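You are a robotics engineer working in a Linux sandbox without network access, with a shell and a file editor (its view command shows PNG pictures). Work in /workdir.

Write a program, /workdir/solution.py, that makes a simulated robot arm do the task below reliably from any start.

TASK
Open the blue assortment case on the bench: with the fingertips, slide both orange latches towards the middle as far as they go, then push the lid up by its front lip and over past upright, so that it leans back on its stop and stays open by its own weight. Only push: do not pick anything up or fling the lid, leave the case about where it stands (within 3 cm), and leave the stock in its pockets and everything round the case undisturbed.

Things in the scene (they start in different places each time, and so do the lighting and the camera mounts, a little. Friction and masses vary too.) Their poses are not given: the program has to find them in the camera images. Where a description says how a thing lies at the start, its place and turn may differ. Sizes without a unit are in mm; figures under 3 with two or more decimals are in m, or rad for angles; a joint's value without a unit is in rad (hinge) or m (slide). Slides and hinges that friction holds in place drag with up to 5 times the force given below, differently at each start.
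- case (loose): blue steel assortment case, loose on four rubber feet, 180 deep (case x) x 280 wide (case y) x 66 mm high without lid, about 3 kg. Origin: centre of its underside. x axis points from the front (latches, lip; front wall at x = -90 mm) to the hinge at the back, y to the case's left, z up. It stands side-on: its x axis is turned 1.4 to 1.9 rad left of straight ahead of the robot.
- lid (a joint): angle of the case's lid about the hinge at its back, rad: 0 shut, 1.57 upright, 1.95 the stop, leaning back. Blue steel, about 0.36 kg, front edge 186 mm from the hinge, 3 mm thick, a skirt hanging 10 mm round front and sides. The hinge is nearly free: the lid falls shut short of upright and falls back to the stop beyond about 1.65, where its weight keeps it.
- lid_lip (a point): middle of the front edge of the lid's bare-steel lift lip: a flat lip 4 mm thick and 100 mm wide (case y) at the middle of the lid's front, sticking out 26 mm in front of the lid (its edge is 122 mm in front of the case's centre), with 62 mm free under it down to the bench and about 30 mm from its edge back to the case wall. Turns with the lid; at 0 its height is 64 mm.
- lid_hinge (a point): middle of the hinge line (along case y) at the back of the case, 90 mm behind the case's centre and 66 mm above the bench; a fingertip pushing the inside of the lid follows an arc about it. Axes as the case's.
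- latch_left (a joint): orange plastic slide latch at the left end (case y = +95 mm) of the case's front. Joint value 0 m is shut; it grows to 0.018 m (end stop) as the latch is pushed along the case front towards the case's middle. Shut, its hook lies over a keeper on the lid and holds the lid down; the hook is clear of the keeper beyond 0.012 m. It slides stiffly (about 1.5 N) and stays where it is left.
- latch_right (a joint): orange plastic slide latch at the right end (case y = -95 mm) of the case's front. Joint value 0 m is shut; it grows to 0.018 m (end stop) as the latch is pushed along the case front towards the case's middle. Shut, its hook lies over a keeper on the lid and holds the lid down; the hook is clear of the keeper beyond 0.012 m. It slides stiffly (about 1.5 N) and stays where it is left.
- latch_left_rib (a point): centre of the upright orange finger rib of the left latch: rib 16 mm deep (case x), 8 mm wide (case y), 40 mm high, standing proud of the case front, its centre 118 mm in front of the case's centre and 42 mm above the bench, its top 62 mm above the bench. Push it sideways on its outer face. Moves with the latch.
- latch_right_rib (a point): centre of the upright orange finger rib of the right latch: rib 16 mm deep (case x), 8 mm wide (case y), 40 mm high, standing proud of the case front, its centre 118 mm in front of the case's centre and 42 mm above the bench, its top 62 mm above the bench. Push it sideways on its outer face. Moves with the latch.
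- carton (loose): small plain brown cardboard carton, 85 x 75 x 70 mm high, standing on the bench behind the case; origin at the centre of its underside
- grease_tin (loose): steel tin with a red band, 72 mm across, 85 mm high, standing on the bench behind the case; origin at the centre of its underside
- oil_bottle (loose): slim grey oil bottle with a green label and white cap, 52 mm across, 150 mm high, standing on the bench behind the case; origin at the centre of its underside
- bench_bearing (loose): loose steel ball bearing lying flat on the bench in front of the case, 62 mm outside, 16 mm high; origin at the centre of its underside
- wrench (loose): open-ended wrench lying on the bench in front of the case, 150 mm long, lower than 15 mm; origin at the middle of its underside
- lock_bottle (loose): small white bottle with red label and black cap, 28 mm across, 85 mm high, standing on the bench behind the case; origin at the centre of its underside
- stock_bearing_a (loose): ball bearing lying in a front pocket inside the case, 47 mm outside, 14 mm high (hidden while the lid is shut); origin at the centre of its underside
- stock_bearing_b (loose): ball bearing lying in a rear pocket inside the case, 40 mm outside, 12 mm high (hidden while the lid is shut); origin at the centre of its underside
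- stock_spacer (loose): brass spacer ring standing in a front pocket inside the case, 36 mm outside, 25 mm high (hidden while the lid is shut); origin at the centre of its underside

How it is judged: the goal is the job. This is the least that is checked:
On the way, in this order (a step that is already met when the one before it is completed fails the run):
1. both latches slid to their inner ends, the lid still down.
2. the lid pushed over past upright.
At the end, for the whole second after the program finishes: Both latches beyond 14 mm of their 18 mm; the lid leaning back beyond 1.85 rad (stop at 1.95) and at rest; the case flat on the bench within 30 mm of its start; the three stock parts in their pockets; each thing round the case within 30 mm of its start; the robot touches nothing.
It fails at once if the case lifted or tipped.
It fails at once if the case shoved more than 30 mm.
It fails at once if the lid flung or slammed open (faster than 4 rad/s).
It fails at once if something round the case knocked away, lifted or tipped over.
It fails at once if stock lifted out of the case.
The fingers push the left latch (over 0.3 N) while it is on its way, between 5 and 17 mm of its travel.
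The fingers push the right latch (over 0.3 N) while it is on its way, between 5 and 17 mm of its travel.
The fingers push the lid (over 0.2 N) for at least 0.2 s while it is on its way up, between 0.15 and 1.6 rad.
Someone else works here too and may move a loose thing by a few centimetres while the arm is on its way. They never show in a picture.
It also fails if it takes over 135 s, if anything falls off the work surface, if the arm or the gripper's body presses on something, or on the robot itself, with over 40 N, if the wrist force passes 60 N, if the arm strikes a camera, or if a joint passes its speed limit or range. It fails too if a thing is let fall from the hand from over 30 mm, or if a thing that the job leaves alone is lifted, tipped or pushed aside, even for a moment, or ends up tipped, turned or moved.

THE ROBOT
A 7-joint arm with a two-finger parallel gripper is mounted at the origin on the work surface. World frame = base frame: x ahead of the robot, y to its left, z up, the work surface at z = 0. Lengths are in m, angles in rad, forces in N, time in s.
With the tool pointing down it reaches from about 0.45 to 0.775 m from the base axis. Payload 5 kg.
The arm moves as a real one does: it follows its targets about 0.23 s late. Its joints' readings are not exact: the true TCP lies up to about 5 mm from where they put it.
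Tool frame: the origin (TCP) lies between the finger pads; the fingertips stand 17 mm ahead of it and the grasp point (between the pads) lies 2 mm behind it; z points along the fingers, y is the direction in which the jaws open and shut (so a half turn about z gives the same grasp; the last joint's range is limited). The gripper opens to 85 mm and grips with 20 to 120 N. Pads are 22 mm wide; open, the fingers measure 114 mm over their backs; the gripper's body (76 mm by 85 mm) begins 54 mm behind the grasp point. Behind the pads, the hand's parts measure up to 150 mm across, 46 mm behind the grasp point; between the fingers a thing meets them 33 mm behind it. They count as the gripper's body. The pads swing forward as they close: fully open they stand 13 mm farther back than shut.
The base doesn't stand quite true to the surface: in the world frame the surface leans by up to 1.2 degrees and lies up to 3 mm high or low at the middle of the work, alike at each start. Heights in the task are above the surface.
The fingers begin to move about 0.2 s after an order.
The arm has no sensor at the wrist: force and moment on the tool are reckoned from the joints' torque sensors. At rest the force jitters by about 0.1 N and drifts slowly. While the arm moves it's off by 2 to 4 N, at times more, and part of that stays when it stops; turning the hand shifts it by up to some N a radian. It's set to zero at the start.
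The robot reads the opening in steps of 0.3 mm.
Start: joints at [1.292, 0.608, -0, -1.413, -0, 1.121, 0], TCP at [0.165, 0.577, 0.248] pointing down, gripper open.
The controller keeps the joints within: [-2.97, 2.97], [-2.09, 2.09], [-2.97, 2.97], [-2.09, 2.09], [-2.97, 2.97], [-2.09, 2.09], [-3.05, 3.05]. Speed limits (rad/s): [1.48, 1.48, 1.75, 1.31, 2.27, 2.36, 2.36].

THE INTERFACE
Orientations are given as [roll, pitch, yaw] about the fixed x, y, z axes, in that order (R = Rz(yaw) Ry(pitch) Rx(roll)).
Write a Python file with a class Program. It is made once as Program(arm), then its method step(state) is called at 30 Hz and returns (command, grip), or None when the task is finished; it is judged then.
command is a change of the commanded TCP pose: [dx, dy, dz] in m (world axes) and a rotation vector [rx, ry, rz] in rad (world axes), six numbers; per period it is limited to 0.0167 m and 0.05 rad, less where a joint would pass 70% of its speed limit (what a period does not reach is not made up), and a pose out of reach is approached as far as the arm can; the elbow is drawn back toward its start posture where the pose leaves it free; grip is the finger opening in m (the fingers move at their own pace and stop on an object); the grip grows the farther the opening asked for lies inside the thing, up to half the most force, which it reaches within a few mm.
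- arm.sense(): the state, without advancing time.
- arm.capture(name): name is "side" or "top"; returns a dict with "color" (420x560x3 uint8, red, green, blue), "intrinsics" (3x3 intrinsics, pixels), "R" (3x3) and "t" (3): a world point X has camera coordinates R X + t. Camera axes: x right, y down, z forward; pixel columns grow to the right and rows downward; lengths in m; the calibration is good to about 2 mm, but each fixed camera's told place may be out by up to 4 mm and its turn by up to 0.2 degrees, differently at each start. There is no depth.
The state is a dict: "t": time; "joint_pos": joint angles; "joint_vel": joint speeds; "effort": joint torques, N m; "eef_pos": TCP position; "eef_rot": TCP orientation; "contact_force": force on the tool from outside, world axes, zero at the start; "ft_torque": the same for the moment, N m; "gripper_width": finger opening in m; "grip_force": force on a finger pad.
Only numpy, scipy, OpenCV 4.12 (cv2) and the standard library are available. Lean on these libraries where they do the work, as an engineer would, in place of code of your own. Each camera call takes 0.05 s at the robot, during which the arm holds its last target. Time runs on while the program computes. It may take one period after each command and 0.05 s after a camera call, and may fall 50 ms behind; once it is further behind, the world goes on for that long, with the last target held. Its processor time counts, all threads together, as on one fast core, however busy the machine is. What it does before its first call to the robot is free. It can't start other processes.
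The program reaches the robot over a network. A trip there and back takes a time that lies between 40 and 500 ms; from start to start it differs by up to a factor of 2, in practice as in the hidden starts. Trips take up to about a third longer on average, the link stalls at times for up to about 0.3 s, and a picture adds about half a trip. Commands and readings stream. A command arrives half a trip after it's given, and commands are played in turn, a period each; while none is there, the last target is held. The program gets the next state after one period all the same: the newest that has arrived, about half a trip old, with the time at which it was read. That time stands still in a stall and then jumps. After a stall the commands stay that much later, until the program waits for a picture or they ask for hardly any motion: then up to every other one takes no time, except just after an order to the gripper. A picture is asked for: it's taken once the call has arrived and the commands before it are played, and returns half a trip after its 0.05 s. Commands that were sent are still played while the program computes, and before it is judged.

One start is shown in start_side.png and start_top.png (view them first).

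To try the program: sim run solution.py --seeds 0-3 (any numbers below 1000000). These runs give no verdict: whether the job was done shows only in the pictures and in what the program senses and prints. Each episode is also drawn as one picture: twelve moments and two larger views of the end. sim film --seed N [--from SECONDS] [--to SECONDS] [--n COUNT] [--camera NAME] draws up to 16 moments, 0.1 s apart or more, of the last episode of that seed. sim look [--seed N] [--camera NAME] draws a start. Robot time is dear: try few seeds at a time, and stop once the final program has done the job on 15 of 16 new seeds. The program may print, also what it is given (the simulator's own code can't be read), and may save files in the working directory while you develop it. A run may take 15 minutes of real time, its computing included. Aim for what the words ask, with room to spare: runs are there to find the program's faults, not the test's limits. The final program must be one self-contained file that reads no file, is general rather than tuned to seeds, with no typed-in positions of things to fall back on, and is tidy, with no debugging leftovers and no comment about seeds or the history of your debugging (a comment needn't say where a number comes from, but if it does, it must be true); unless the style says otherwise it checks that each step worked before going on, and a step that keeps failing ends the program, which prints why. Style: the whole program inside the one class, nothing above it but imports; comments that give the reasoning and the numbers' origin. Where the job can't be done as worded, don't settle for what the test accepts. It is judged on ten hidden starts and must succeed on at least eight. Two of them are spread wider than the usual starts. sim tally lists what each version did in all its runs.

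View /workdir/start_side.png

View /workdir/start_top.png

```bash
cd /workdir; ls -la; sim --help; sim run --help; sim look --help; sim film --help; nproc; python3 -c "import matplotlib; print(matplotlib.__version__)"
```

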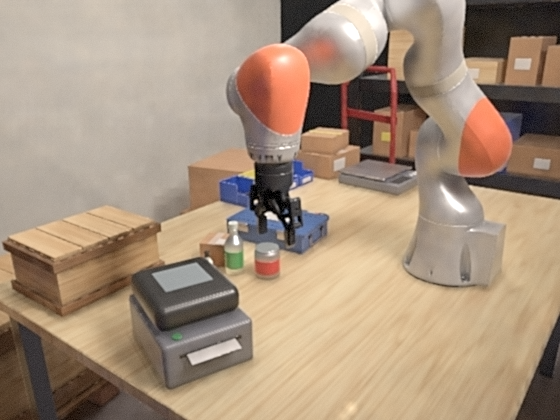

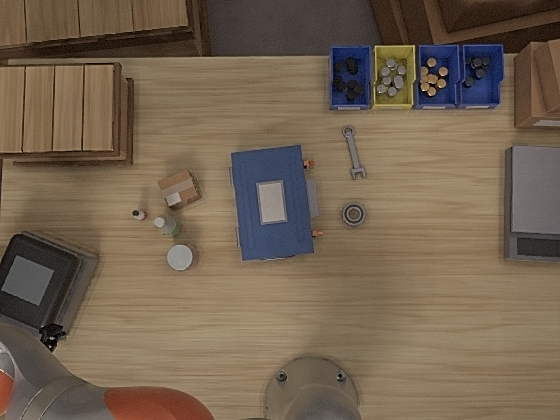

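```text
total 672
drwxr-xr-x  3 agent agent   4096 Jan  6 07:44 .
drwxr-xr-x 23 root  root    4096 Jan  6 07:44 ..
drwxr-xr-x  2 agent agent   4096 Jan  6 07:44 pics
-rw-r--r--  1 agent agent 338416 Jan  1  1970 start_side.png
-rw-r--r--  1 agent agent 331831 Jan  1  1970 start_top.png
usage: sim [-h] {run,look,film,tally} ...

positional arguments:
  {run,look,film,tally}

options:
  -h, --help            show this help message and exit
usage: sim run [-h] [--seeds SEEDS] [--film] program

positional arguments:
  program

options:
  -h, --help     show this help message and exit
  --seeds SEEDS
  --film
usage: sim look [-h] [--seed SEED] [--camera CAMERA]

options:
  -h, --help       show this help message and exit
  --seed SEED
  --camera CAMERA
usage: sim film [-h] [--seed SEED] [--from START] [--to STOP] [--n N]
                [--camera CAMERA]

options:
  -h, --help       show this help message and exit
  --seed SEED
  --from START
  --to STOP
  --n N
  --camera CAMERA
4
Traceback (most recent call last):
  File "<string>", line 1, in <module>
    import matplotlib; print(matplotlib.__version__)
    ^^^^^^^^^^^^^^^^^
ModuleNotFoundError: No module named 'matplotlib'
```

```bash
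cd /workdir; mkdir -p dev; cat > dev/cap.py <<'E'
import numpy as np, pickle, time, os
class Program:
    def __init__(s, arm):
        s.arm=arm
    def step(s, st):
        d={n:s.arm.capture(n) for n in ("top","side")}
        d['st']=st
        k=len([f for f in os.listdir('/workdir/dev') if f.startswith('cap_')])
        pickle.dump(d,open('/workdir/dev/cap_%d.pkl'%k,'wb'))
        np.set_printoptions(precision=4,suppress=True)
        if k==0: print(st)
        for n in ("top","side"):
            c=d[n]; print(n,c['intrinsics'].ravel(),c['R'].ravel(),-c['R'].T@c['t'], [x for x in c])
        return None
E
sim run dev/cap.py --seeds 0-3; ls dev pics; sim look --seed 5 --camera top; sim tally
```

```text
seed 0: ran (2.97 s)
  peaks (forces smoothed over 0.04 s; joint_speed as a share of its limit): {'wrist_N': 0.03, 'joint_speed': 0.0}
  printed:
    top [547.3766   0.     275.6306   0.     547.3766 205.3439   0.       0.
       1.    ] [-0.006  -0.9999 -0.0107 -0.9949  0.007  -0.1003  0.1004  0.01   -0.9949] [0.387  0.0459 1.4912] ['color', 'intrinsics', 'R', 't']
    side [492.8565   0.     276.8874   0.     492.8565 214.147    0.       0.
       1.    ] [-0.7908 -0.6117  0.0189 -0.232   0.2711 -0.9342  0.5663 -0.7432 -0.3563] [-0.4033  1.288   0.6544] ['color', 'intrinsics', 'R', 't']
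seed 1: ran (2.21 s)
  peaks (forces smoothed over 0.04 s; joint_speed as a share of its limit): {'wrist_N': 0.03, 'joint_speed': 0.0}
  printed:
    {'t': 0.0, 'joint_pos': array([ 1.292 ,  0.6078,  0.    , -1.4132,  0.    ,  1.1206, -0.    ]), 'joint_vel': array([-0.0006, -0.0003,  0.0008,  0.    ,  0.0002,  0.    ,  0.0003]), 'effort': array([ -0.9587, -58.6756,  -0.9272,  23.7201,  -0.6661,   0.0543,
             0.011 ]), 'eef_pos': array([0.1651, 0.5768, 0.2483]), 'eef_rot': array([-3.1416,  0.    ,  1.292 ]), 'contact_force': array([0., 0., 0.]), 'ft_torque': array([ 0.0034, -0.0079,  0.0023]), 'grip_force': 0.0, 'gripper_width': 0.085466}
    top [547.3766   0.     275.6306   0.     547.3766 205.3439   0.       0.
       1.    ] [-0.0202 -0.9997 -0.0146 -0.994   0.0217 -0.1071  0.1074  0.0123 -0.9941] [0.3723 0.0554 1.5142] ['color', 'intrinsics', 'R', 't']
    side [492.8565   0.     276.8874   0.     492.8565 214.147    0.       0.
       1.    ] [-0.8009 -0.5985 -0.0185 -0.2031  0.3006 -0.9319  0.5633 -0.7426 -0.3623] [-0.4036  1.3024  0.6688] ['color', 'intrinsics', 'R', 't']
seed 2: ran (2.49 s)
  peaks (forces smoothed over 0.04 s; joint_speed as a share of its limit): {'wrist_N': 0.03, 'joint_speed': 0.0}
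  printed:
    top [547.3766   0.     275.6306   0.     547.3766 205.3439   0.       0.
       1.    ] [ 0.0151 -0.9998  0.0097 -0.9945 -0.016  -0.1037  0.1039 -0.0081 -0.9946] [0.382  0.0733 1.5174] ['color', 'intrinsics', 'R', 't']
    side [492.8565   0.     276.8874   0.     492.8565 214.147    0.       0.
       1.    ] [-0.7928 -0.6094  0.0083 -0.23    0.2865 -0.9301  0.5644 -0.7393 -0.3673] [-0.4075  1.3048  0.6903] ['color', 'intrinsics', 'R', 't']
seed 3: ran (2.29 s)
  peaks (forces smoothed over 0.04 s; joint_speed as a share of its limit): {'wrist_N': 0.03, 'joint_speed': 0.0}
  printed:
    top [547.3766   0.     275.6306   0.     547.3766 205.3439   0.       0.
       1.    ] [ 0.0231 -0.9996 -0.0188 -0.9965 -0.0215 -0.0802  0.0798  0.0206 -0.9966] [0.3953 0.0564 1.5183] ['color', 'intrinsics', 'R', 't']
    side [492.8565   0.     276.8874   0.     492.8565 214.147    0.       0.
       1.    ] [-0.7968 -0.604   0.0144 -0.2159  0.2624 -0.9405  0.5643 -0.7525 -0.3395] [-0.4237  1.31    0.6547] ['color', 'intrinsics', 'R', 't']
4 run
dev:
cap.py
cap_0.pkl
cap_1.pkl
cap_2.pkl
cap_3.pkl

pics:
picture: /workdir/pics/look_1.png
version 1, dev/cap.py: 4 runs, on seeds 0-3; peak wrist force 0 N, highest fall 0 mm, largest shift of a thing to be left alone 0 mm
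The program as it stands hasn't run.
```

```bash
cd /workdir; cat > dev/v.py <<'E'
import pickle,cv2,numpy as np
o=[];s=[]
for k in range(4):
    d=pickle.load(open(f'dev/cap_{k}.pkl','rb'))
    o.append(cv2.resize(d['top']['color'][110:310,170:400,::-1],None,fx=4,fy=4,interpolation=cv2.INTER_CUBIC))
    s.append(cv2.resize(d['side']['color'][150:300,170:380,::-1],None,fx=4,fy=4,interpolation=cv2.INTER_CUBIC))
cv2.imwrite('dev/a.png',np.vstack([np.hstack(o[:2]),np.hstack(o[2:])]))
cv2.imwrite('dev/b.png',np.vstack([np.hstack(s[:2]),np.hstack(s[2:])]))
E
python3 dev/v.py
```

View /workdir/dev/a.png

View /workdir/dev/b.png

View /workdir/pics/look_1.png

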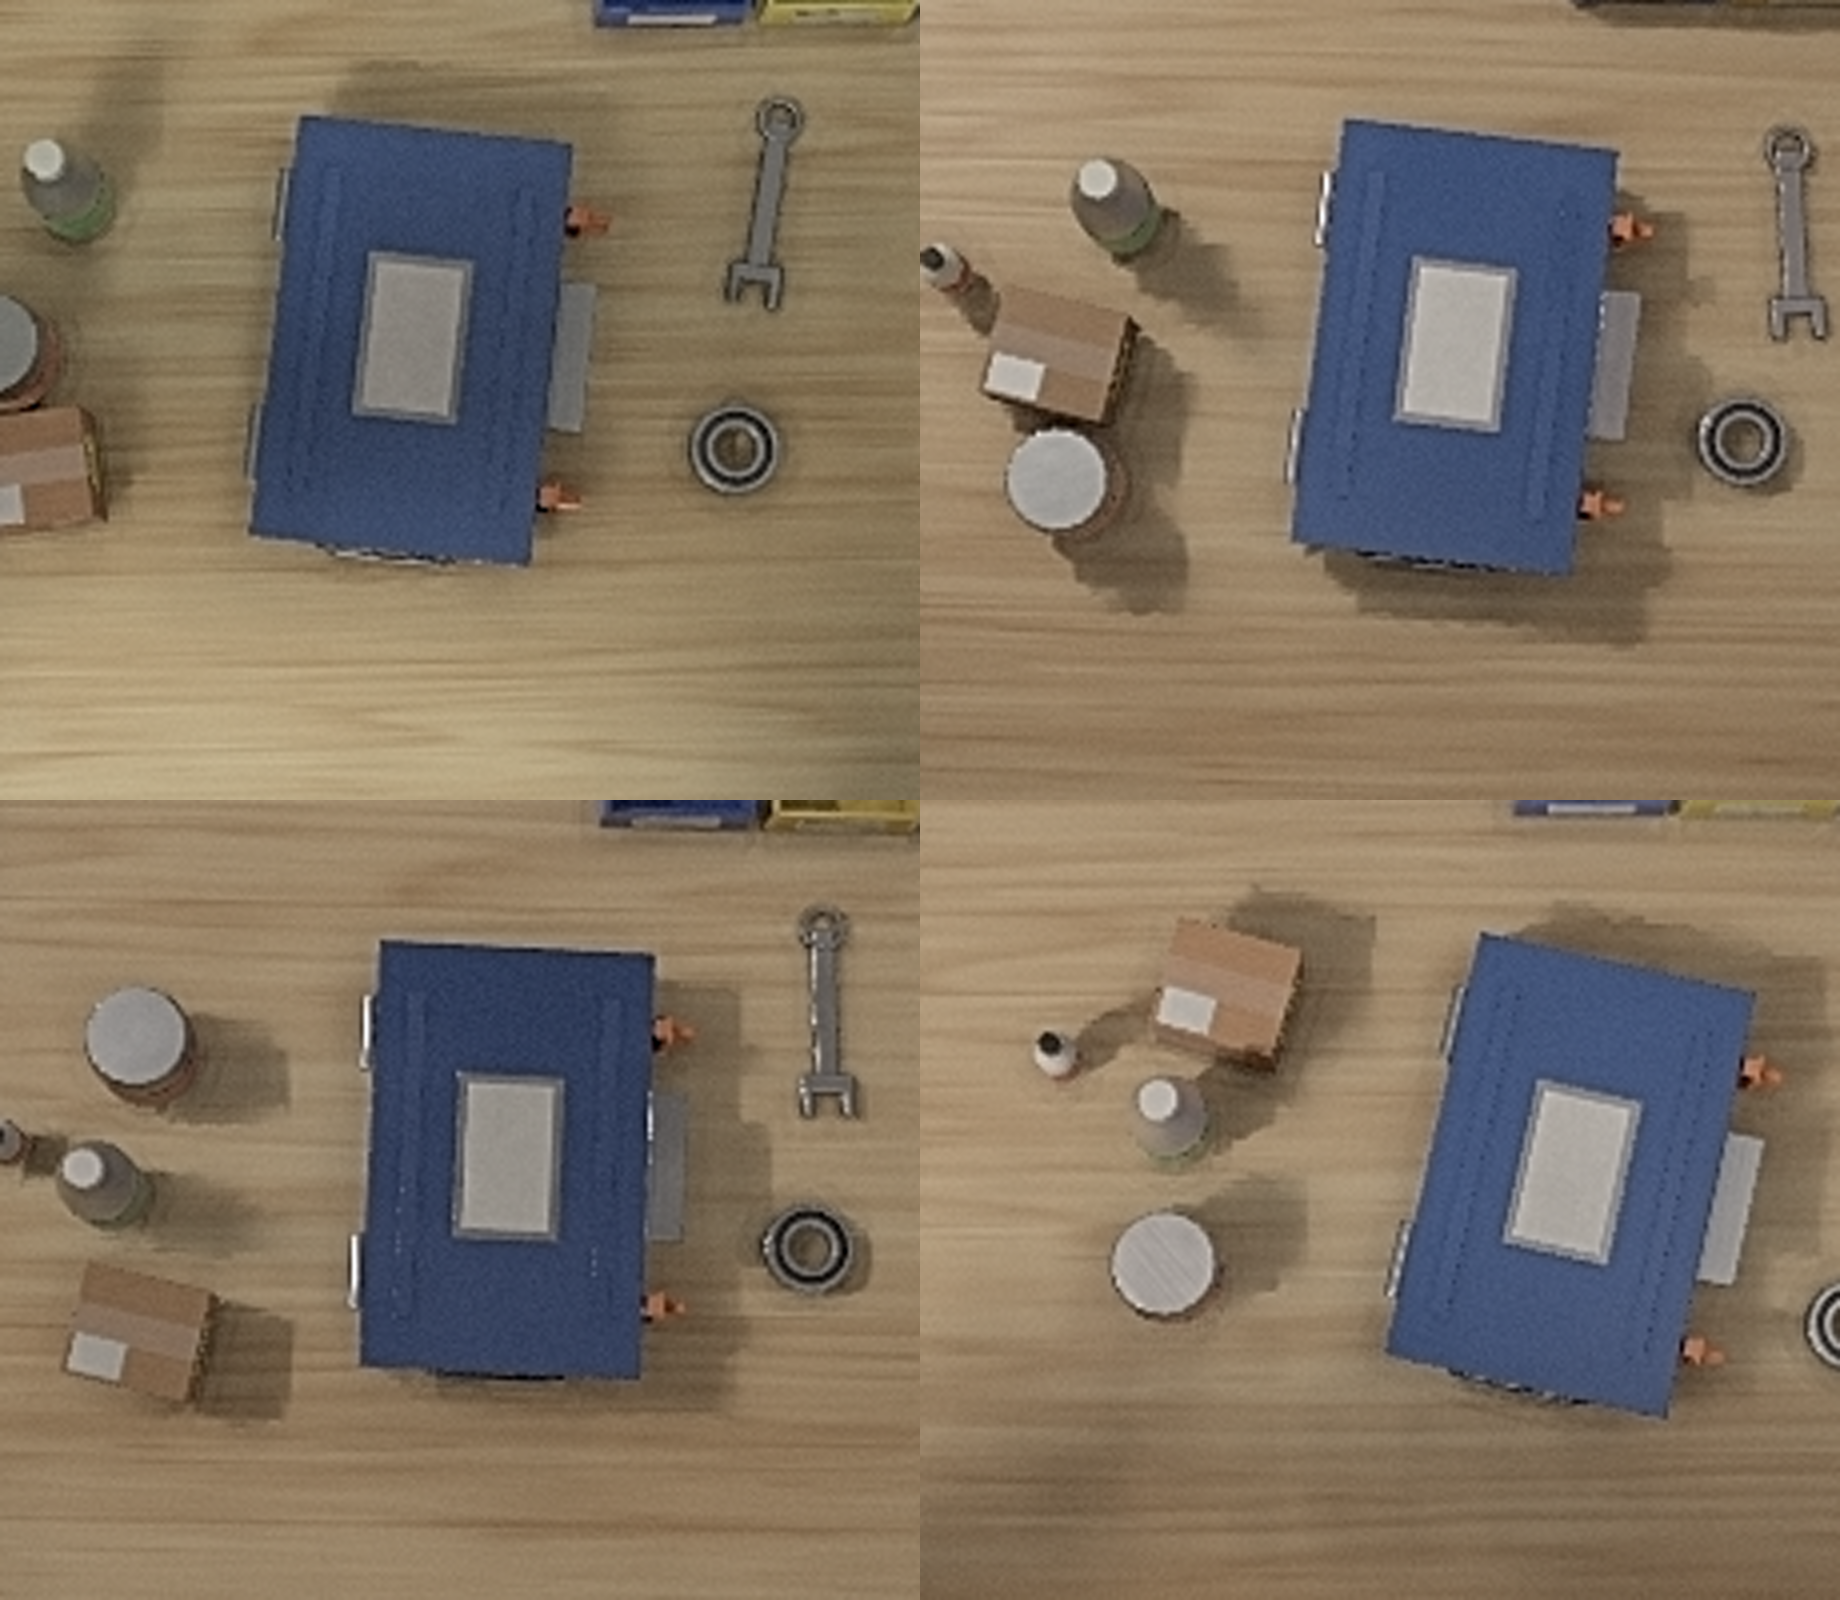

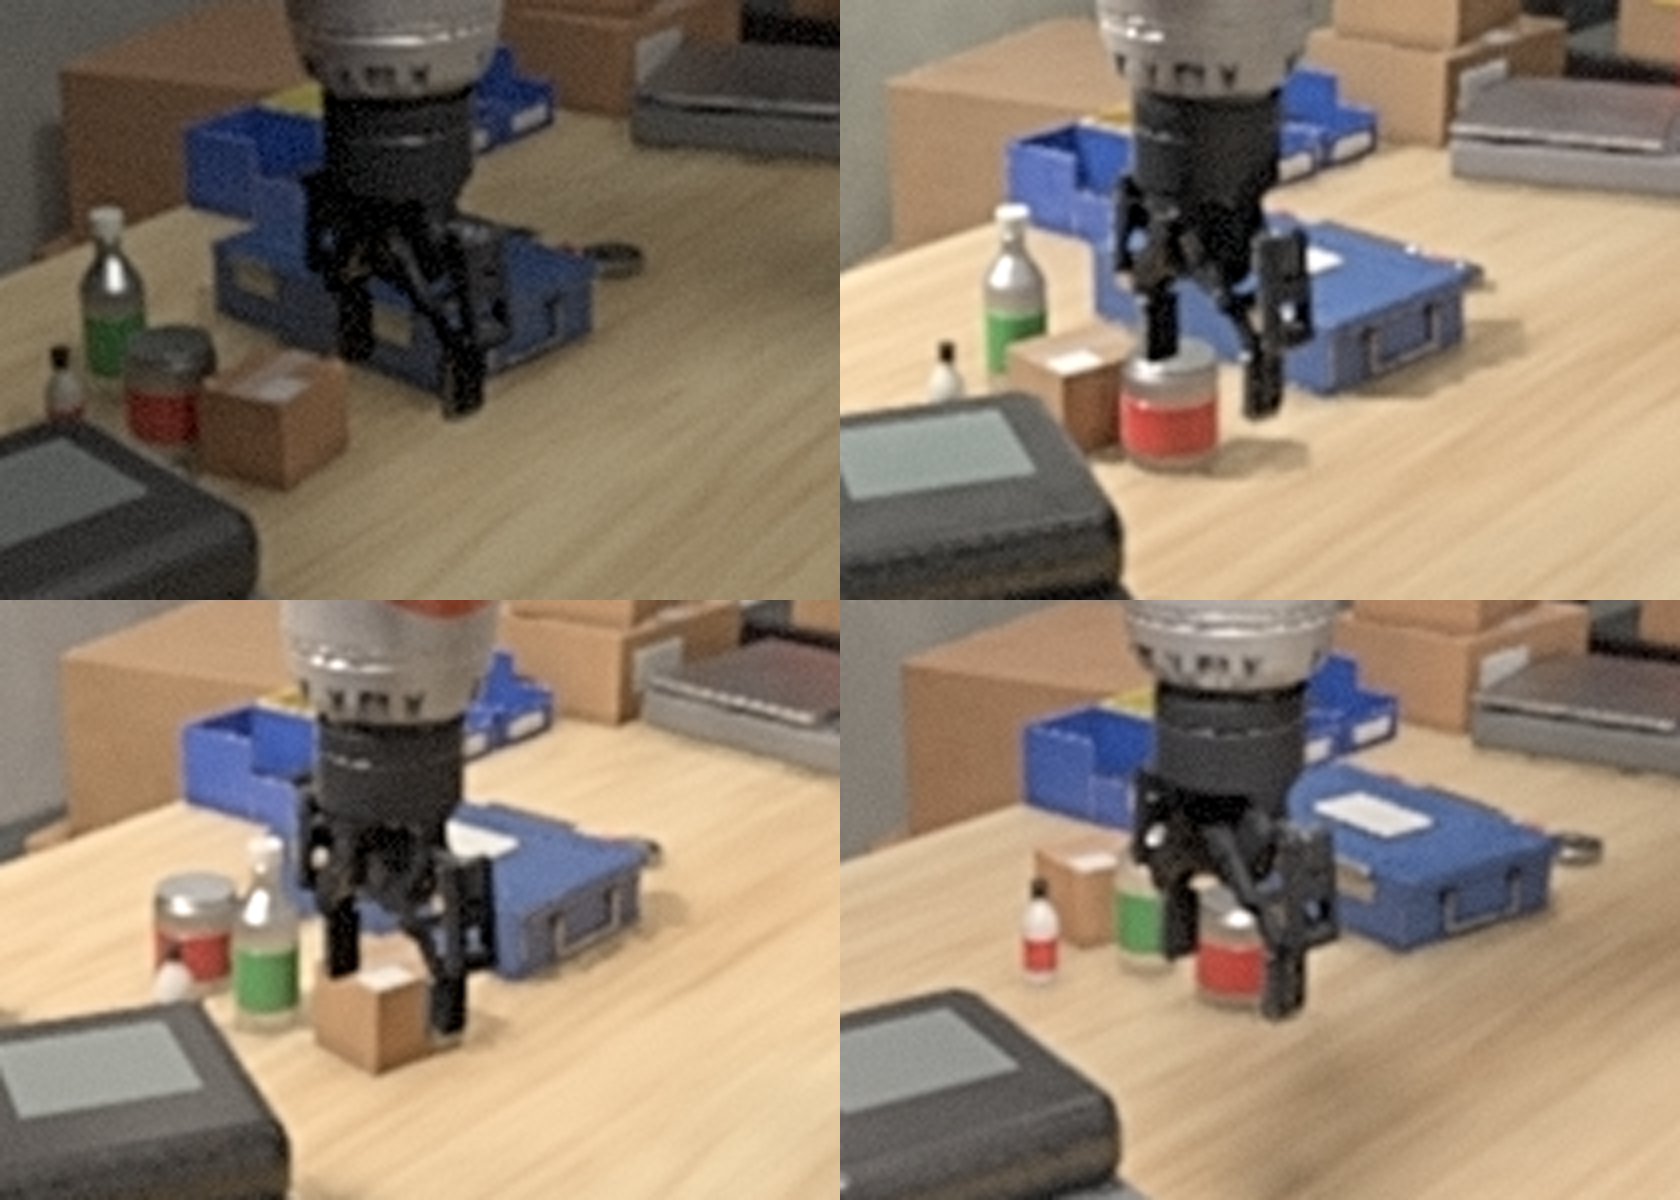

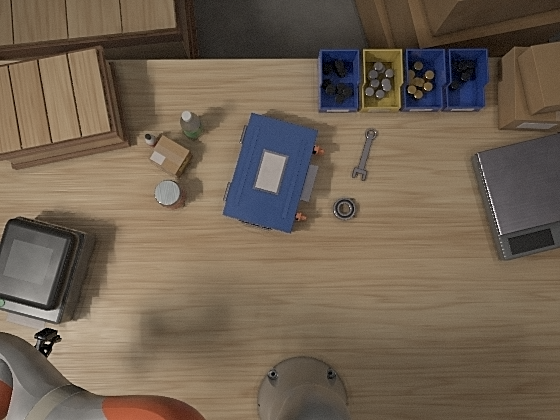

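```bash
cd /workdir; cat > dev/r.py <<'E'
import pickle,cv2,numpy as np
def rect(c,o,yaw,z,xs,ys):
    X,Y=np.meshgrid(xs,ys)
    P=np.stack([o[0]+np.cos(yaw)*X-np.sin(yaw)*Y,o[1]+np.sin(yaw)*X+np.cos(yaw)*Y,0*X+z],-1)
    p=(P@c['R'].T+c['t'])@c['intrinsics'].T
    return cv2.remap(c['color'],(p[...,0]/p[...,2]).astype('f'),(p[...,1]/p[...,2]).astype('f'),cv2.INTER_CUBIC)
if __name__=='__main__':
  out=[]
  for k in range(4):
    c=pickle.load(open(f'dev/cap_{k}.pkl','rb'))['top']
    xs=np.arange(.35,.82,.001);ys=np.arange(-.3,.3,.001)
    im=rect(c,(0,0),0,.069,xs,ys).astype('f')
    b=(im[...,2]-im[...,0])/(im.sum(-1)+1)
    m=(b>0.04).astype('u1'); m=cv2.morphologyEx(m,cv2.MORPH_OPEN,np.ones((7,7)))
    cs,_=cv2.findContours(m,cv2.RETR_LIST,cv2.CHAIN_APPROX_NONE); cs=sorted(cs,key=cv2.contourArea)[::-1]
    r=cv2.minAreaRect(cs[0]); print(r,cv2.minAreaRect(cs[1]))
    o=(xs[0]+r[0][0]/1e3,ys[0]+r[0][1]/1e3); yaw=np.radians(r[2] if r[1][0]<r[1][1] else r[2]+90); print(o,yaw)
    v=rect(c,o,yaw,.069,np.arange(-.15,.11,.0005),np.arange(-.16,.16,.0005))
    print(v[320,400],v[100,100],v[320,20],v[130,85],v[510,85],v[320,80])
    for x in range(0,520,20): v[::20,x]=255
    out.append(v[...,::-1])
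  cv2.imwrite('dev/a.png',np.vstack([np.hstack(out[:2]),np.hstack(out[2:])]))
E
python3 dev/r.py
cat > dev/kin.py <<'E'
import numpy as np
from scipy.spatial.transform import Rotation as Ro
AX=np.array([[0,0,1],[0,1,0],[0,0,1],[0,-1,0],[0,0,1],[0,1,0],[0,0,1.]]);L=[.36,0,.42,0,.4,0,.283]
def fk(q):
    R=np.eye(3);p=np.zeros(3);A=[];O=[]
    for a,l,x in zip(AX,L,q):
        A.append(R@a);O.append(p);R=R@Ro.from_rotvec(a*x).as_matrix();p=p+R[:,2]*l
    J=np.array([np.r_[np.cross(a,p-o),a] for a,o in zip(A,O)]).T
    return p,R@np.diag([-1,-1,1]),J
Q0=np.array([1.292,.608,0,-1.413,0,1.121,0])
def ik(p,R,q):
    for i in range(150):
        a,B,J=fk(q);e=np.r_[p-a,Ro.from_matrix(R@B.T).as_rotvec()]
        Ji=J.T@np.linalg.inv(J@J.T+1e-4*np.eye(6));n=np.zeros(7);n[2]=-q[2]
        d=Ji@e+.3*(np.eye(7)-Ji@J)@n;q=q+d*min(1,.1/(abs(d).max()+1e-9))
    return q,np.linalg.norm(e)
if __name__=='__main__':
  np.set_printoptions(precision=2,suppress=True)
  p,R,_=fk(Q0);print(p,Ro.from_matrix(R).as_euler('xyz'))
  for cx,cy,yaw in[(.6,0,1.57),(.66,-.04,2.0),(.66,.04,1.25),(.54,.04,1.25),(.54,0,2.)]:
    C=Ro.from_euler('z',yaw).as_matrix();q=Q0;print(cx,cy,yaw)
    for x,y,z,ph in[(-.18,0,.15,.8),(-.125,-.125,.05,.8),(-.125,.125,.05,.8),(-.13,0,.045,.65),(-.03,0,.24,1.4),(.13,0,.28,2.1)]:
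        R=C@Ro.from_euler('y',ph-np.pi/2).as_matrix()@np.diag([1,-1,-1])
        q,e=ik(np.array([cx,cy,0])+C@[x,y,z],R,q);print('  ',q,round(e,4))
E
python3 dev/kin.py
```

View /workdir/dev/a.png

```text
((207.62271118164062, 380.0787353515625), (190.02976989746094, 286.804931640625), 82.58308410644531) ((209.42352294921875, 380.01593017578125), (70.16285705566406, 110.00458526611328), 82.32103729248047)
(np.float64(0.5576227111816406), np.float64(0.08007873535156251)) 1.44134672410887
[49 62 89] [115 102  81] [118 102  75] [111  68  44] [109  63  38] [105 104 101]
((186.5815887451172, 313.12103271484375), (190.00521850585938, 288.09197998046875), 84.32698059082031) ((188.58551025390625, 313.12896728515625), (70.70952606201172, 110.2601547241211), 84.20720672607422)
(np.float64(0.5365815887451172), np.float64(0.013121032714843772)) 1.4717834595751675
[ 66  83 119] [97 83 68] [114  98  76] [104  55  29] [125  76  51] [116 110 110]
((199.64816284179688, 305.8894348144531), (189.18588256835938, 286.8077392578125), 88.26429748535156) ((201.59814453125, 306.18927001953125), (71.08943176269531, 110.3631591796875), 88.23760986328125)
(np.float64(0.5496481628417969), np.float64(0.005889434814453143)) 1.5405026030791362
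[50 62 91] [103  89  73] [116 100  79] [104  61  36] [103  61  36] [104 100  98]
((185.31427001953125, 212.01095581054688), (189.60263061523438, 287.8246765136719), 76.84246063232422) ((186.86795043945312, 211.26123046875), (70.15616607666016, 109.80640411376953), 77.00537872314453)
(np.float64(0.5353142700195312), np.float64(-0.08798904418945311)) 1.3411539433681814
[ 69  87 123] [109  93  77] [120 104  82] [127  77  48] [143  96  69] [147 144 141]
[0.17 0.58 0.25] [-3.14  0.    1.29]
0.6 0 1.57
   [-0.56  1.07 -0.   -1.06  0.63  1.51 -2.33] 0.0
   [-0.42  1.49  0.   -0.44  0.69  1.58 -2.11] 0.0
   [-0.6   1.   -0.   -1.56  0.67  1.18 -2.63] 0.0
   [-0.53  1.27  0.   -1.04  0.76  1.46 -2.45] 0.0
   [-0.13  0.63 -0.   -1.41  0.19  1.13 -1.78] 0.0
   [ 0.43  0.75 -0.   -1.19 -0.48  1.46 -1.03] 0.0
0.66 -0.04 2.0
   [-0.45  1.56  0.02 -0.03  0.52  2.1  -2.3 ] 0.0831
   [-0.32  1.66  0.01 -0.03  0.55  1.93 -2.23] 0.1365
   [-0.51  1.44 -0.   -0.55  0.43  1.8  -2.56] 0.0
   [-0.43  1.75  0.04  0.05  0.59  2.1  -2.29] 0.0789
   [-0.16  1.84 -0.    1.    0.21  2.39 -2.01] 0.0
   [ 0.36  2.01 -0.    1.47 -0.82  2.38 -2.31] 0.0
0.66 0.04 1.25
   [-0.53  0.9  -0.   -1.4   0.82  1.19 -2.24] 0.0
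   [-0.42  1.31  0.   -0.83  0.82  1.24 -2.05] 0.0
   [-0.48  0.91  0.   -1.81  1.05  0.91 -2.61] 0.0
   [-0.5   1.14  0.   -1.35  1.02  1.16 -2.44] 0.0
   [-0.05  0.7  -0.   -1.29  0.18  1.11 -1.38] 0.0
   [ 0.38  1.37 -0.   -0.   -0.46  2.09 -1.03] 0.0003
0.54 0.04 1.25
   [-0.65  0.74 -0.   -1.74  0.82  1.12 -2.45] 0.0
   [-0.5   1.09  0.   -1.34  0.88  1.09 -2.33] 0.0
   [-0.62  0.83  0.   -2.11  1.09  0.85 -2.88] 0.0
   [-0.61  1.02  0.   -1.7   1.04  1.09 -2.68] 0.0
   [-0.07  0.45 -0.   -1.7   0.2   0.96 -1.43] 0.0
   [ 0.45  0.84 -0.   -1.03 -0.37  1.65 -0.76] 0.0
0.54 0 2.0
   [-0.46  1.26  0.   -0.65  0.47  1.84 -2.48] 0.0
   [-0.3   1.67 -0.   -0.05  0.59  1.92 -2.24] 0.011
   [-0.55  1.13 -0.   -1.24  0.4   1.46 -2.74] 0.0
   [-0.44  1.43  0.   -0.68  0.55  1.79 -2.54] 0.0
   [-0.12  0.57 -0.   -1.51  0.16  1.16 -2.19] 0.0
   [ 0.53  0.39 -0.   -1.77 -0.59  1.11 -1.17] 0.0
```

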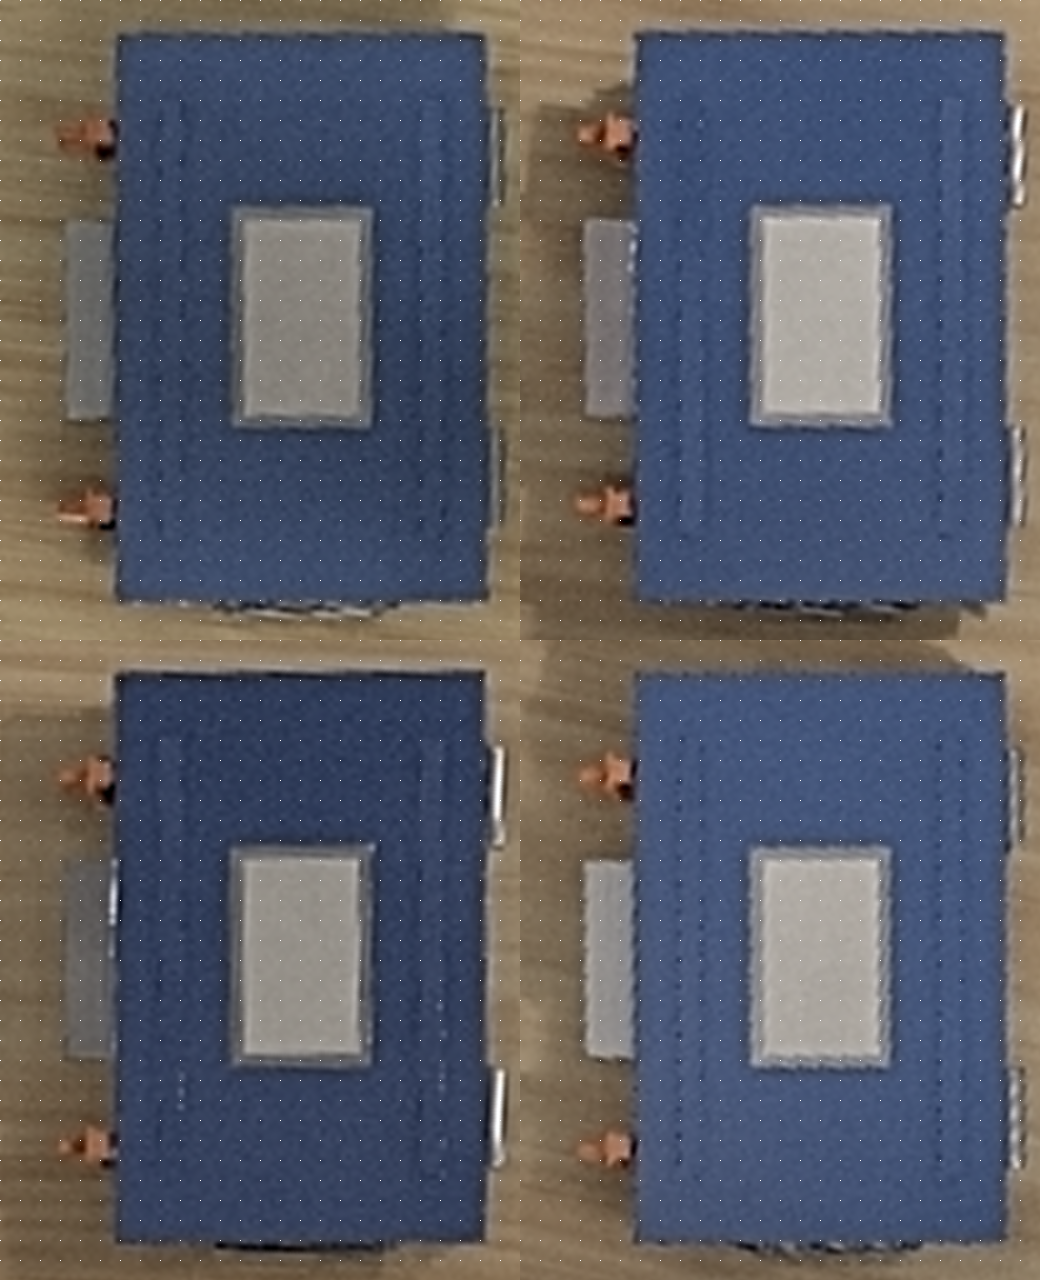

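```bash
cd /workdir; for s in $(seq 10 39); do sim look --seed $s --camera top >/dev/null; done; cat > dev/d.py <<'E'
import cv2,numpy as np
o=[]
for i in range(1,32):
    im=cv2.imread(f'pics/look_{i}.png'); f=im.astype('f')
    b=(f[...,0]-f[...,2])/(f.sum(-1)+1); m=(b>.04).astype('u1'); m=cv2.morphologyEx(m,cv2.MORPH_OPEN,np.ones((3,3)))
    cs,_=cv2.findContours(m,cv2.RETR_EXTERNAL,cv2.CHAIN_APPROX_NONE); r=cv2.minAreaRect(max(cs,key=cv2.contourArea))
    a=r[2] if r[1][0]<r[1][1] else r[2]-90
    print(i,round(.385+1.44*np.tan(.1+np.arctan((205-r[0][1])/547)),3),round(.05-(r[0][0]-275.6)*1.45/547,3),round(1.571-np.radians(a),2))
    o.append(im[30:300,110:450])
cv2.imwrite('dev/a.png',np.vstack([np.hstack(o[1+6*i:7+6*i]) for i in range(5)]))
E
python3 dev/d.py
```

View /workdir/dev/a.png

```text
1 0.616 0.064 1.29
2 0.586 0.066 1.46
3 0.534 -0.084 1.45
4 0.524 0.185 1.92
5 0.55 0.18 1.35
6 0.607 -0.036 1.3
7 0.569 -0.004 1.43
8 0.562 0.022 1.25
9 0.604 -0.039 1.35
10 0.56 0.082 1.52
11 0.552 -0.025 1.29
12 0.53 0.035 1.6
13 0.586 -0.049 1.02
14 0.527 0.088 2.08
15 0.587 -0.073 1.42
16 0.569 -0.045 1.39
17 0.519 -0.1 1.75
18 0.522 -0.041 1.61
19 0.557 0.065 1.46
20 0.507 0.068 1.82
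21 0.589 -0.066 1.14
22 0.529 -0.03 1.71
23 0.567 -0.029 1.62
24 0.572 0.07 1.52
25 0.613 -0.063 1.32
26 0.586 0.115 1.49
27 0.545 -0.044 1.25
28 0.532 0.134 1.57
29 0.537 0.152 1.66
30 0.579 -0.034 1.7
31 0.547 0.066 1.68
```

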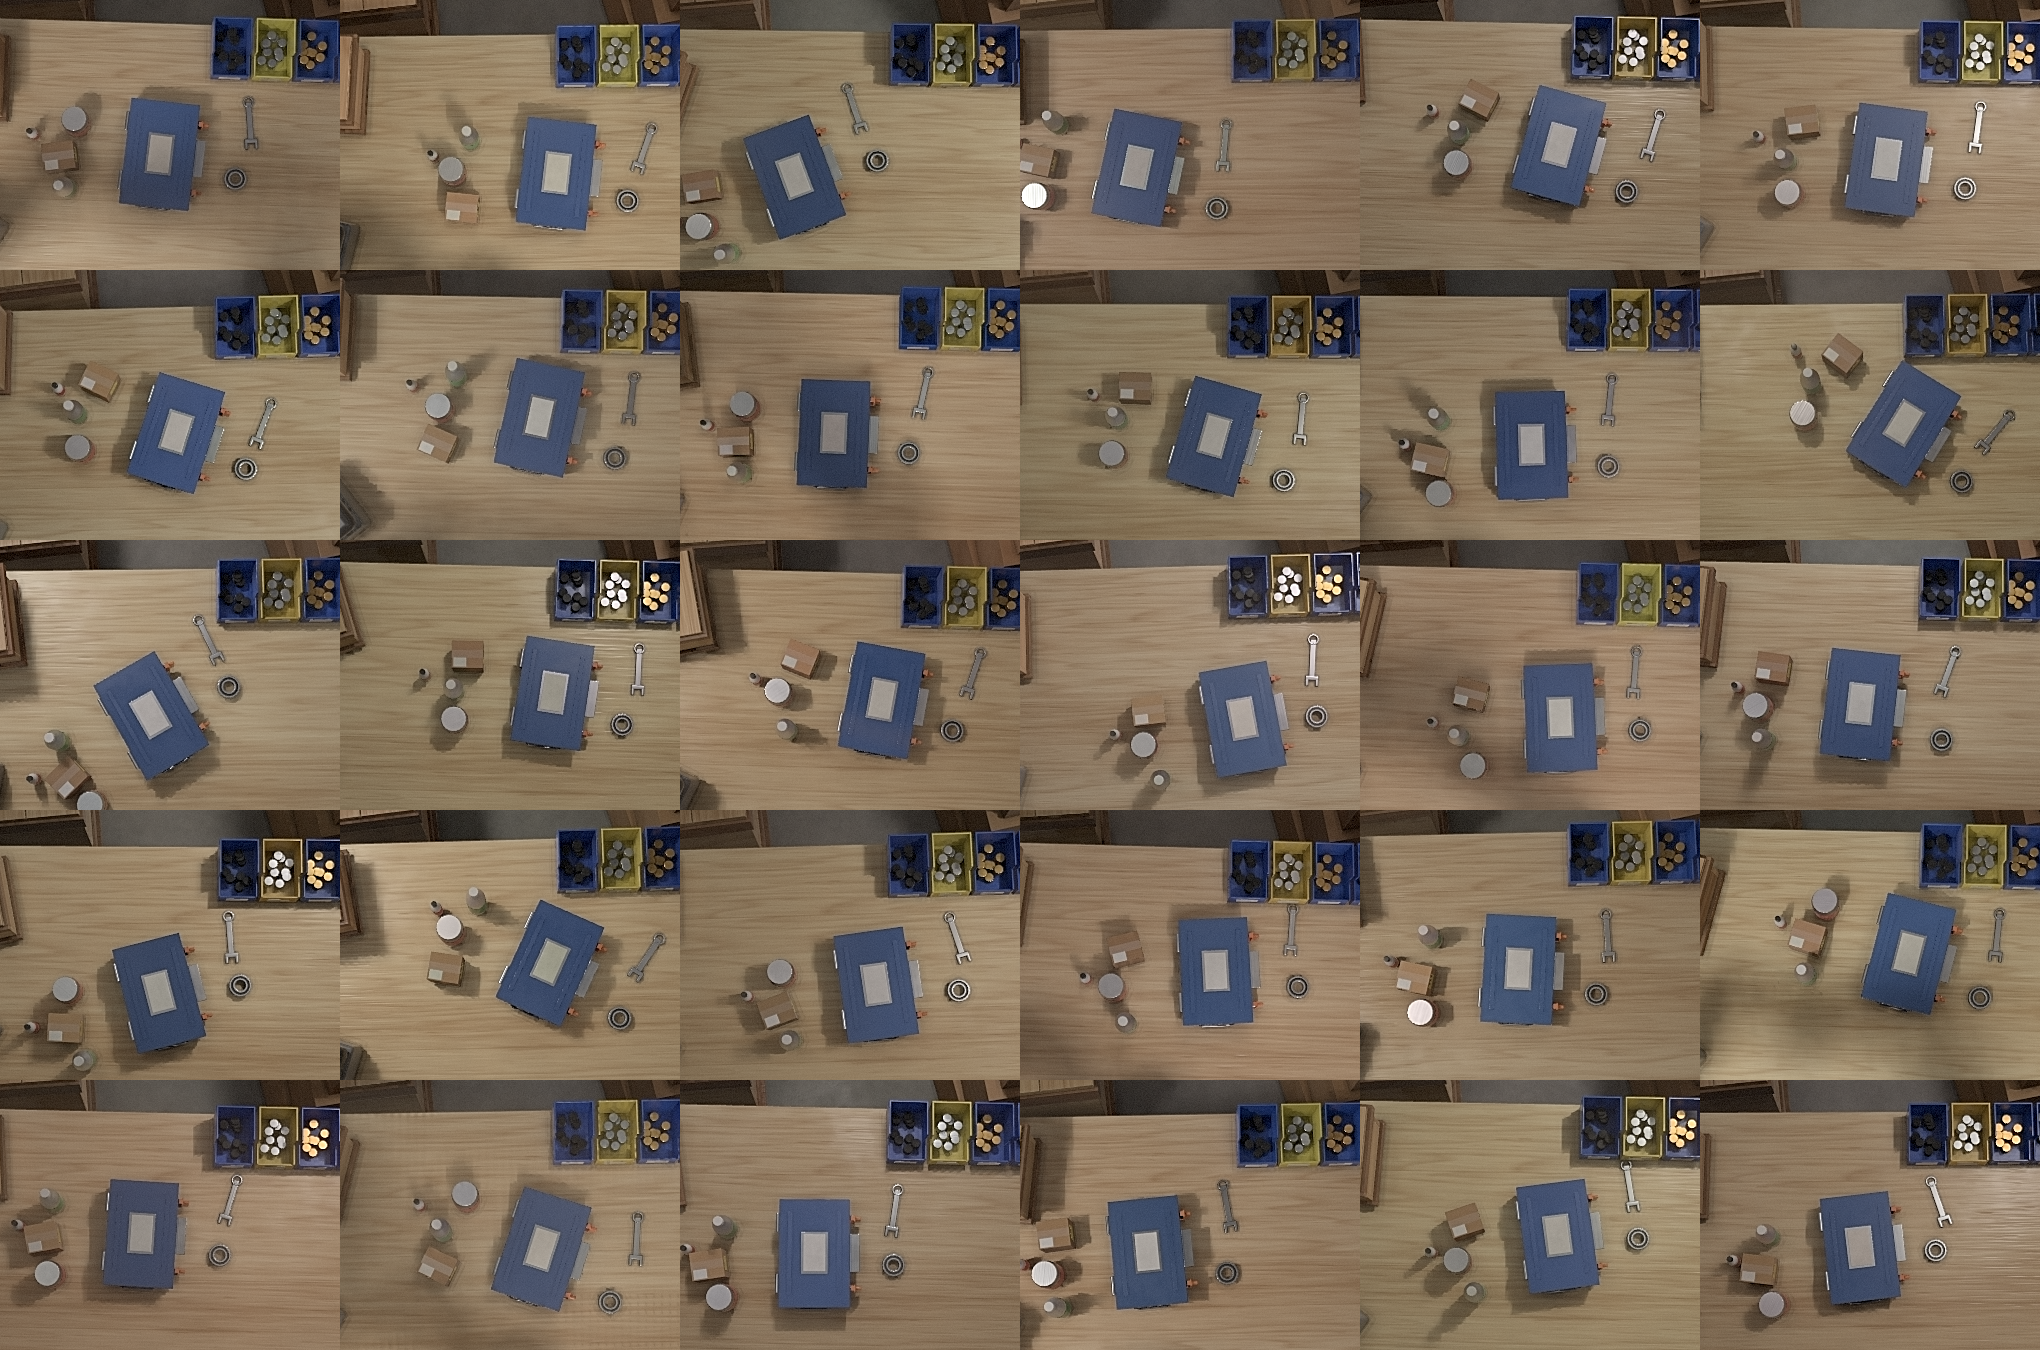

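```bash
cd /workdir; cat > solution.py <<'E'
import cv2
import numpy as np
from scipy.optimize import least_squares
from scipy.spatial.transform import Rotation, Slerp


class Program:
    DT = 1 / 30
    LID_TOP = 0.069
    LID_FRONT, LID_BACK, LID_HALF = -0.096, 0.090, 0.143
    LABEL_HALF = (0.035, 0.055)
    HINGE = np.array([0.090, 0.0, 0.066])
    LIP_RADIUS, LIP_THICK = 0.212, 0.004
    RIB_Y, RIB_HALF, TRAVEL = 0.095, 0.004, 0.018
    TIP, PAD_HALF, FINGER = 0.017, 0.011, 0.0075
    SHOULDER = np.array([0.0, 0.0, 0.36])
    WRIST_TO_TIP = 0.300
    REACH = (0.44, 0.79)

    def __init__(self, arm):
        cv2.setNumThreads(1)
        self.arm = arm
        self.state = arm.sense()
        self.pos = np.array(self.state["eef_pos"], float)
        self.rot = Rotation.from_euler("xyz", self.state["eef_rot"])
        self.case = None
        self.picture = None
        self.offset = np.zeros(3)
        self.script = self.job()

    def step(self, state):
        self.state = state
        try:
            return next(self.script), 0.0
        except StopIteration:
            return None
        except RuntimeError as reason:
            print("Stopped:", reason)
            return None

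    # vision
    def colours(self, points):
        cam = self.picture
        pixel = (points @ cam["R"].T + cam["t"]) @ cam["intrinsics"].T
        pixel = (pixel[..., :2] / pixel[..., 2:]).astype(np.float32)
        return cv2.remap(cam["color"].astype(np.float32), pixel, None, cv2.INTER_LINEAR)

    @staticmethod
    def grid(xs, ys, z):
        x, y = np.meshgrid(xs, ys)
        return np.stack([x, y, np.full_like(x, z)], axis=-1)

    @staticmethod
    def blueness(rgb):
        return (rgb[..., 2] - rgb[..., 0]) / (rgb.sum(axis=-1) + 10)

    @staticmethod
    def to_world(points, case):
        return np.asarray(points) @ Rotation.from_euler("z", case[2]).as_matrix().T + [case[0], case[1], 0]

    def search_lid(self):
        cell = 0.005
        xs, ys = np.arange(0.20, 0.95, cell), np.arange(-0.50, 0.55, cell)
        blue = np.clip(15 * self.blueness(self.colours(self.grid(xs, ys, self.LID_TOP))) - 0.5, -1, 1)
        span = np.arange(-40, 41) * cell
        best = (-np.inf, None)
        for yaw in np.arange(0.6, 2.6, 0.06):
            x, y, _ = np.moveaxis(self.to_world(self.grid(span, span, 0), (0, 0, -yaw)), -1, 0)
            outside = np.maximum(np.maximum(self.LID_FRONT - x, x - self.LID_BACK), abs(y) - self.LID_HALF)
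            label = (abs(x) < self.LABEL_HALF[0]) & (abs(y) < self.LABEL_HALF[1])
            mask = np.where((outside < 0) & ~label, 1, np.where(outside < 0.02, -1, 0)).astype(np.float32)
            _, score, _, (i, j) = cv2.minMaxLoc(cv2.matchTemplate(blue, mask, cv2.TM_CCORR))
            if score > best[0]:
                best = (score, np.array([xs[i + 40], ys[j + 40], yaw]))
        return best[1]

    def fit_lid(self, case):
        points, normals = [], []
        a, b = self.LABEL_HALF
        for x0, x1, half, sign in ((self.LID_FRONT, self.LID_BACK, self.LID_HALF, 1), (-a, a, b, -1)):
            for y in np.arange(-half + 0.008, half - 0.007, 0.005):
                points += [(x0, y, self.LID_TOP), (x1, y, self.LID_TOP)]
                normals += [(-sign, 0, 0), (sign, 0, 0)]
            for x in np.arange(x0 + 0.008, x1 - 0.007, 0.005):
                points += [(x, -half, self.LID_TOP), (x, half, self.LID_TOP)]
                normals += [(0, -sign, 0), (0, sign, 0)]
        points, normals = np.array(points), np.array(normals, float)
        for reach in (0.014, 0.008):
            across = np.linspace(-reach, reach, 33)
            rgb = self.colours(self.to_world(points[:, None] + normals[:, None] * across[:, None], case))
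            level = rgb[..., 2] - rgb[..., 0]
            inner, outer = level[:, :4].mean(axis=1), level[:, -4:].mean(axis=1)
            blue = self.blueness(rgb)
            seen = (blue[:, :4].mean(axis=1) > 0.07) & (blue[:, -4:].mean(axis=1) < 0.04) & (inner - outer > 8)
            if seen.mean() < 0.4:
                return None
            share = np.clip((level - outer[:, None])[seen] / (inner - outer)[seen, None], 0, 1)
            edge = self.to_world(points[seen] + normals[seen] * (reach * (2 * share.mean(axis=1) - 1))[:, None], case)

            def misfit(pose):
                return ((edge - self.to_world(points[seen], pose)) * self.to_world(normals[seen], (0, 0, pose[2]))).sum(axis=1)

            case = least_squares(misfit, case, loss="cauchy", f_scale=0.0015).x
        self.quality = (abs(misfit(case)) < 0.002).sum() / len(points)
        return case if self.quality > 0.4 else None

    def latch_place(self, side):
        ys = np.arange(0.055, 0.115, 0.001)
        rgb = self.colours(self.to_world(self.grid(np.arange(-0.130, -0.099, 0.001), side * ys, 0.060), self.case))
        orange = (rgb[..., 0] - rgb[..., 1]) / (rgb.sum(axis=-1) + 30)
        weight = np.clip((orange - np.median(orange) - 0.04) / 0.04, 0, 1)
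        self.area = weight.sum()
        return weight.sum(axis=1) @ ys / weight.sum() if weight.sum() > 60 else None

    def look(self):
        for _ in range(3):
            self.picture = self.arm.capture("top")
            case = self.fit_lid(self.search_lid())
            yield np.zeros(6)
            if case is not None:
                self.case = case
                return
        raise RuntimeError("the shut case is not to be seen")

    # motion
    def pose(self, tip, pitch, lean):
        rot = Rotation.from_euler("ZYX", [self.case[2], pitch + np.pi / 2, 0]) * Rotation.from_euler("x", lean)
        return self.to_world(tip, self.case) + self.offset - rot.apply([0, 0, self.TIP]), rot

    def lean_for(self, stations):
        def excess(lean):
            worst = 0.0
            for tip, pitch in stations:
                pos, rot = self.pose(tip, pitch, lean)
                reach = np.linalg.norm(pos - rot.apply([0, 0, self.WRIST_TO_TIP - self.TIP]) - self.SHOULDER)
                worst = max(worst, self.REACH[0] - reach, reach - self.REACH[1])
            return worst
        return min(sorted(np.arange(-12, 13) * 0.05, key=abs), key=excess)

    def command(self, pos, rot):
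        change = np.r_[pos - self.pos, (rot * self.rot.inv()).as_rotvec()]
        self.pos, self.rot = pos, rot
        return change

    def follow(self, path, seconds):
        count = int(np.ceil(seconds / self.DT))
        for k in range(1, count + 1):
            yield self.command(*path(0.5 - 0.5 * np.cos(np.pi * k / count)))

    def move(self, goal, speed=0.10):
        start, turn = self.pos, Slerp([0, 1], Rotation.concatenate([self.rot, goal[1]]))
        seconds = max(0.4, np.linalg.norm(goal[0] - start) / speed, (goal[1] * self.rot.inv()).magnitude() / 0.4)
        yield from self.follow(lambda s: (start + s * (goal[0] - start), turn(s)), seconds)

    def settle(self):
        for _ in range(60):
            yield np.zeros(6)
            if np.linalg.norm(self.state["eef_pos"] - self.pos) < 0.001 and max(abs(self.state["joint_vel"])) < 0.01:
                return

    def swing_to(self, goal):
        start, first = self.pos, self.rot
        polar = np.array([[np.hypot(*p[:2]), np.arctan2(p[1], p[0]), p[2]] for p in (start, goal[0])])
        spin = (self.case[2] - np.pi) - first.as_euler("xyz")[2]
        tilt = (goal[1] * (Rotation.from_euler("z", spin) * first).inv()).as_rotvec()

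        def path(s):
            radius, bearing, z = polar[0] + s * (polar[1] - polar[0])
            z = polar[0, 2] + 0.05 * np.sin(np.pi * s) + s ** 4 * (polar[1, 2] - polar[0, 2])
            return (np.array([radius * np.cos(bearing), radius * np.sin(bearing), z]),
                    Rotation.from_rotvec(s ** 2 * tilt) * Rotation.from_euler("z", s * spin) * first)
        yield from self.follow(path, 6.0)

    def under_lip(self, angle):
        pitch = angle + np.interp(angle, [0, 1.2], [0.65, 0.45])
        def axes(a):
            return np.array([np.cos(a), 0, -np.sin(a)]), np.array([np.sin(a), 0, np.cos(a)])
        (inward, up), (along, face) = axes(angle), axes(pitch)
        edge = self.HINGE - self.LIP_RADIUS * inward - self.LIP_THICK * up
        return edge + 0.022 * along - self.PAD_HALF * face, pitch

    def job(self):
        yield from self.look()
        st = ([-0.15, 0, 0.12], 0.75)
        yield from self.swing_to(self.pose(*st, self.lean_for([st])))
        yield from self.settle()
        yield from self.look()
        for side in (1, -1):
            pitch = 0.9
            out = np.array([-0.160, side * 0.125, 0.085])
            beside = np.array([-0.120, side * 0.125, 0.038])
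            lean = self.lean_for([(out, pitch), (beside, pitch)])
            print(side, lean)
            yield from self.move(self.pose(out, pitch, lean))
            yield from self.settle()
            yield from self.look()
            yield from self.move(self.pose(beside, pitch, lean), 0.05)
            yield from self.settle()
            end = 0.095 + 0.004 + self.FINGER - 0.018 - 0.003 + 0.025 * abs(np.tan(lean))
            for y in np.arange(0.125, end, -0.008 / 30):
                yield self.command(*self.pose([beside[0], side * y, beside[2]], pitch, lean))
            yield from self.settle()
            yield from self.look()
            yield from self.move(self.pose([beside[0], side * (end + 0.012), beside[2]], pitch, lean), 0.03)
            yield from self.move(self.pose(out, pitch, lean), 0.06)
            yield from self.settle()
            yield from self.look()
        lean = self.lean_for([self.under_lip(a) for a in (-0.05, 0.6, 1.2, 1.8)])
        print(lean)
        tip, pitch = self.under_lip(-0.05)
        yield from self.move(self.pose(tip + [-0.045, 0, 0.025], pitch, lean))
        yield from self.settle()
        yield from self.look()
        yield from self.move(self.pose(tip, pitch, lean), 0.04)
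        yield from self.settle()
        yield from self.follow(lambda s: self.pose(*self.under_lip(-0.05 + 1.85 * s), lean), 12)
        yield from self.settle()
        st = ([-0.13, 0, 0.25], 1.0)
        yield from self.move(self.pose(*st, self.lean_for([st])))
        yield from self.settle()
        self.picture = self.arm.capture("top")
        yield np.zeros(6)
E
cat > dev/wrap.txt <<'E'


import pickle, os, time
Base = Program
class Spy:
    def __init__(s, arm, p): s.arm, s.p = arm, p
    def sense(s): return s.arm.sense()
    def capture(s, n):
        c = s.arm.capture(n)
        s.p.pics.append(dict(c=c, side=None, st=s.p.state, pos=s.p.pos, rot=s.p.rot.as_matrix(), case=s.p.case, offset=s.p.offset.copy()))
        return c
class Program(Base):
    def __init__(s, arm):
        s.log, s.pics = [], []
        Base.__init__(s, Spy(arm, s))
    def step(s, st):
        r = Base.step(s, st)
        g, names = s.script, []
        while g is not None and hasattr(g, 'gi_code'):
            names.append(g.gi_code.co_name); g = g.gi_yieldfrom
        s.log.append((st, s.pos, s.case, '/'.join(names), s.offset.copy()))
        if r is None:
            name = '/workdir/dev/log_%d.pkl' % int(s.pics[0]['c']['color'].sum() % 100000)
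            pickle.dump((s.log, s.pics), open(name, 'wb')); print(name)
        return r
E
cat > dev/go.sh <<'E'
cd /workdir; cat solution.py dev/wrap.txt > dev/logged.py; sim run dev/logged.py --seeds $1
E
cat > dev/t0.py <<'E'
import sys;sys.path[:0]=['.','dev']
import pickle,numpy as np,time
from solution import Program
from kin import *
np.set_printoptions(precision=4,suppress=True)
class A:
    def sense(s): return d['st']
for k in range(4):
    d=pickle.load(open(f'dev/cap_{k}.pkl','rb'));p=Program(A());p.picture=d['top'];t=time.time()
    c=p.search_lid();t1=time.time();p.case=p.fit_lid(c);print(c,p.case,p.quality,t1-t,time.time()-t1,p.latch_place(1),p.area,p.latch_place(-1),p.area)
print(p.pose([0,0,0],.7,.2)[1].as_matrix())
E
python3 dev/t0.py
```

```text
[0.56  0.085 1.44 ] [0.5592 0.083  1.441 ] 1.0 0.020485639572143555 0.007934331893920898 0.09373022508817881 224.06027 0.09142572702474143 330.97705
[0.54  0.015 1.5  ] [0.5387 0.0156 1.4747] 1.0 0.01718926429748535 0.0068264007568359375 0.09385009008918996 248.60442 0.08885386608803965 249.26997
[0.55 0.01 1.56] [0.5511 0.0085 1.5413] 1.0 0.0160369873046875 0.0065343379974365234 0.09488391838283539 123.45226 0.08905209092573424 264.26837
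[ 0.535 -0.085  1.32 ] [ 0.5369 -0.0856  1.3387] 1.0 0.015942811965942383 0.006539344787597656 0.09656312487090041 132.11862 0.09105618051278196 266.39822
[[-0.1482 -0.9189  0.3657]
 [-0.627   0.3733  0.6838]
 [-0.7648 -0.128  -0.6314]]
```

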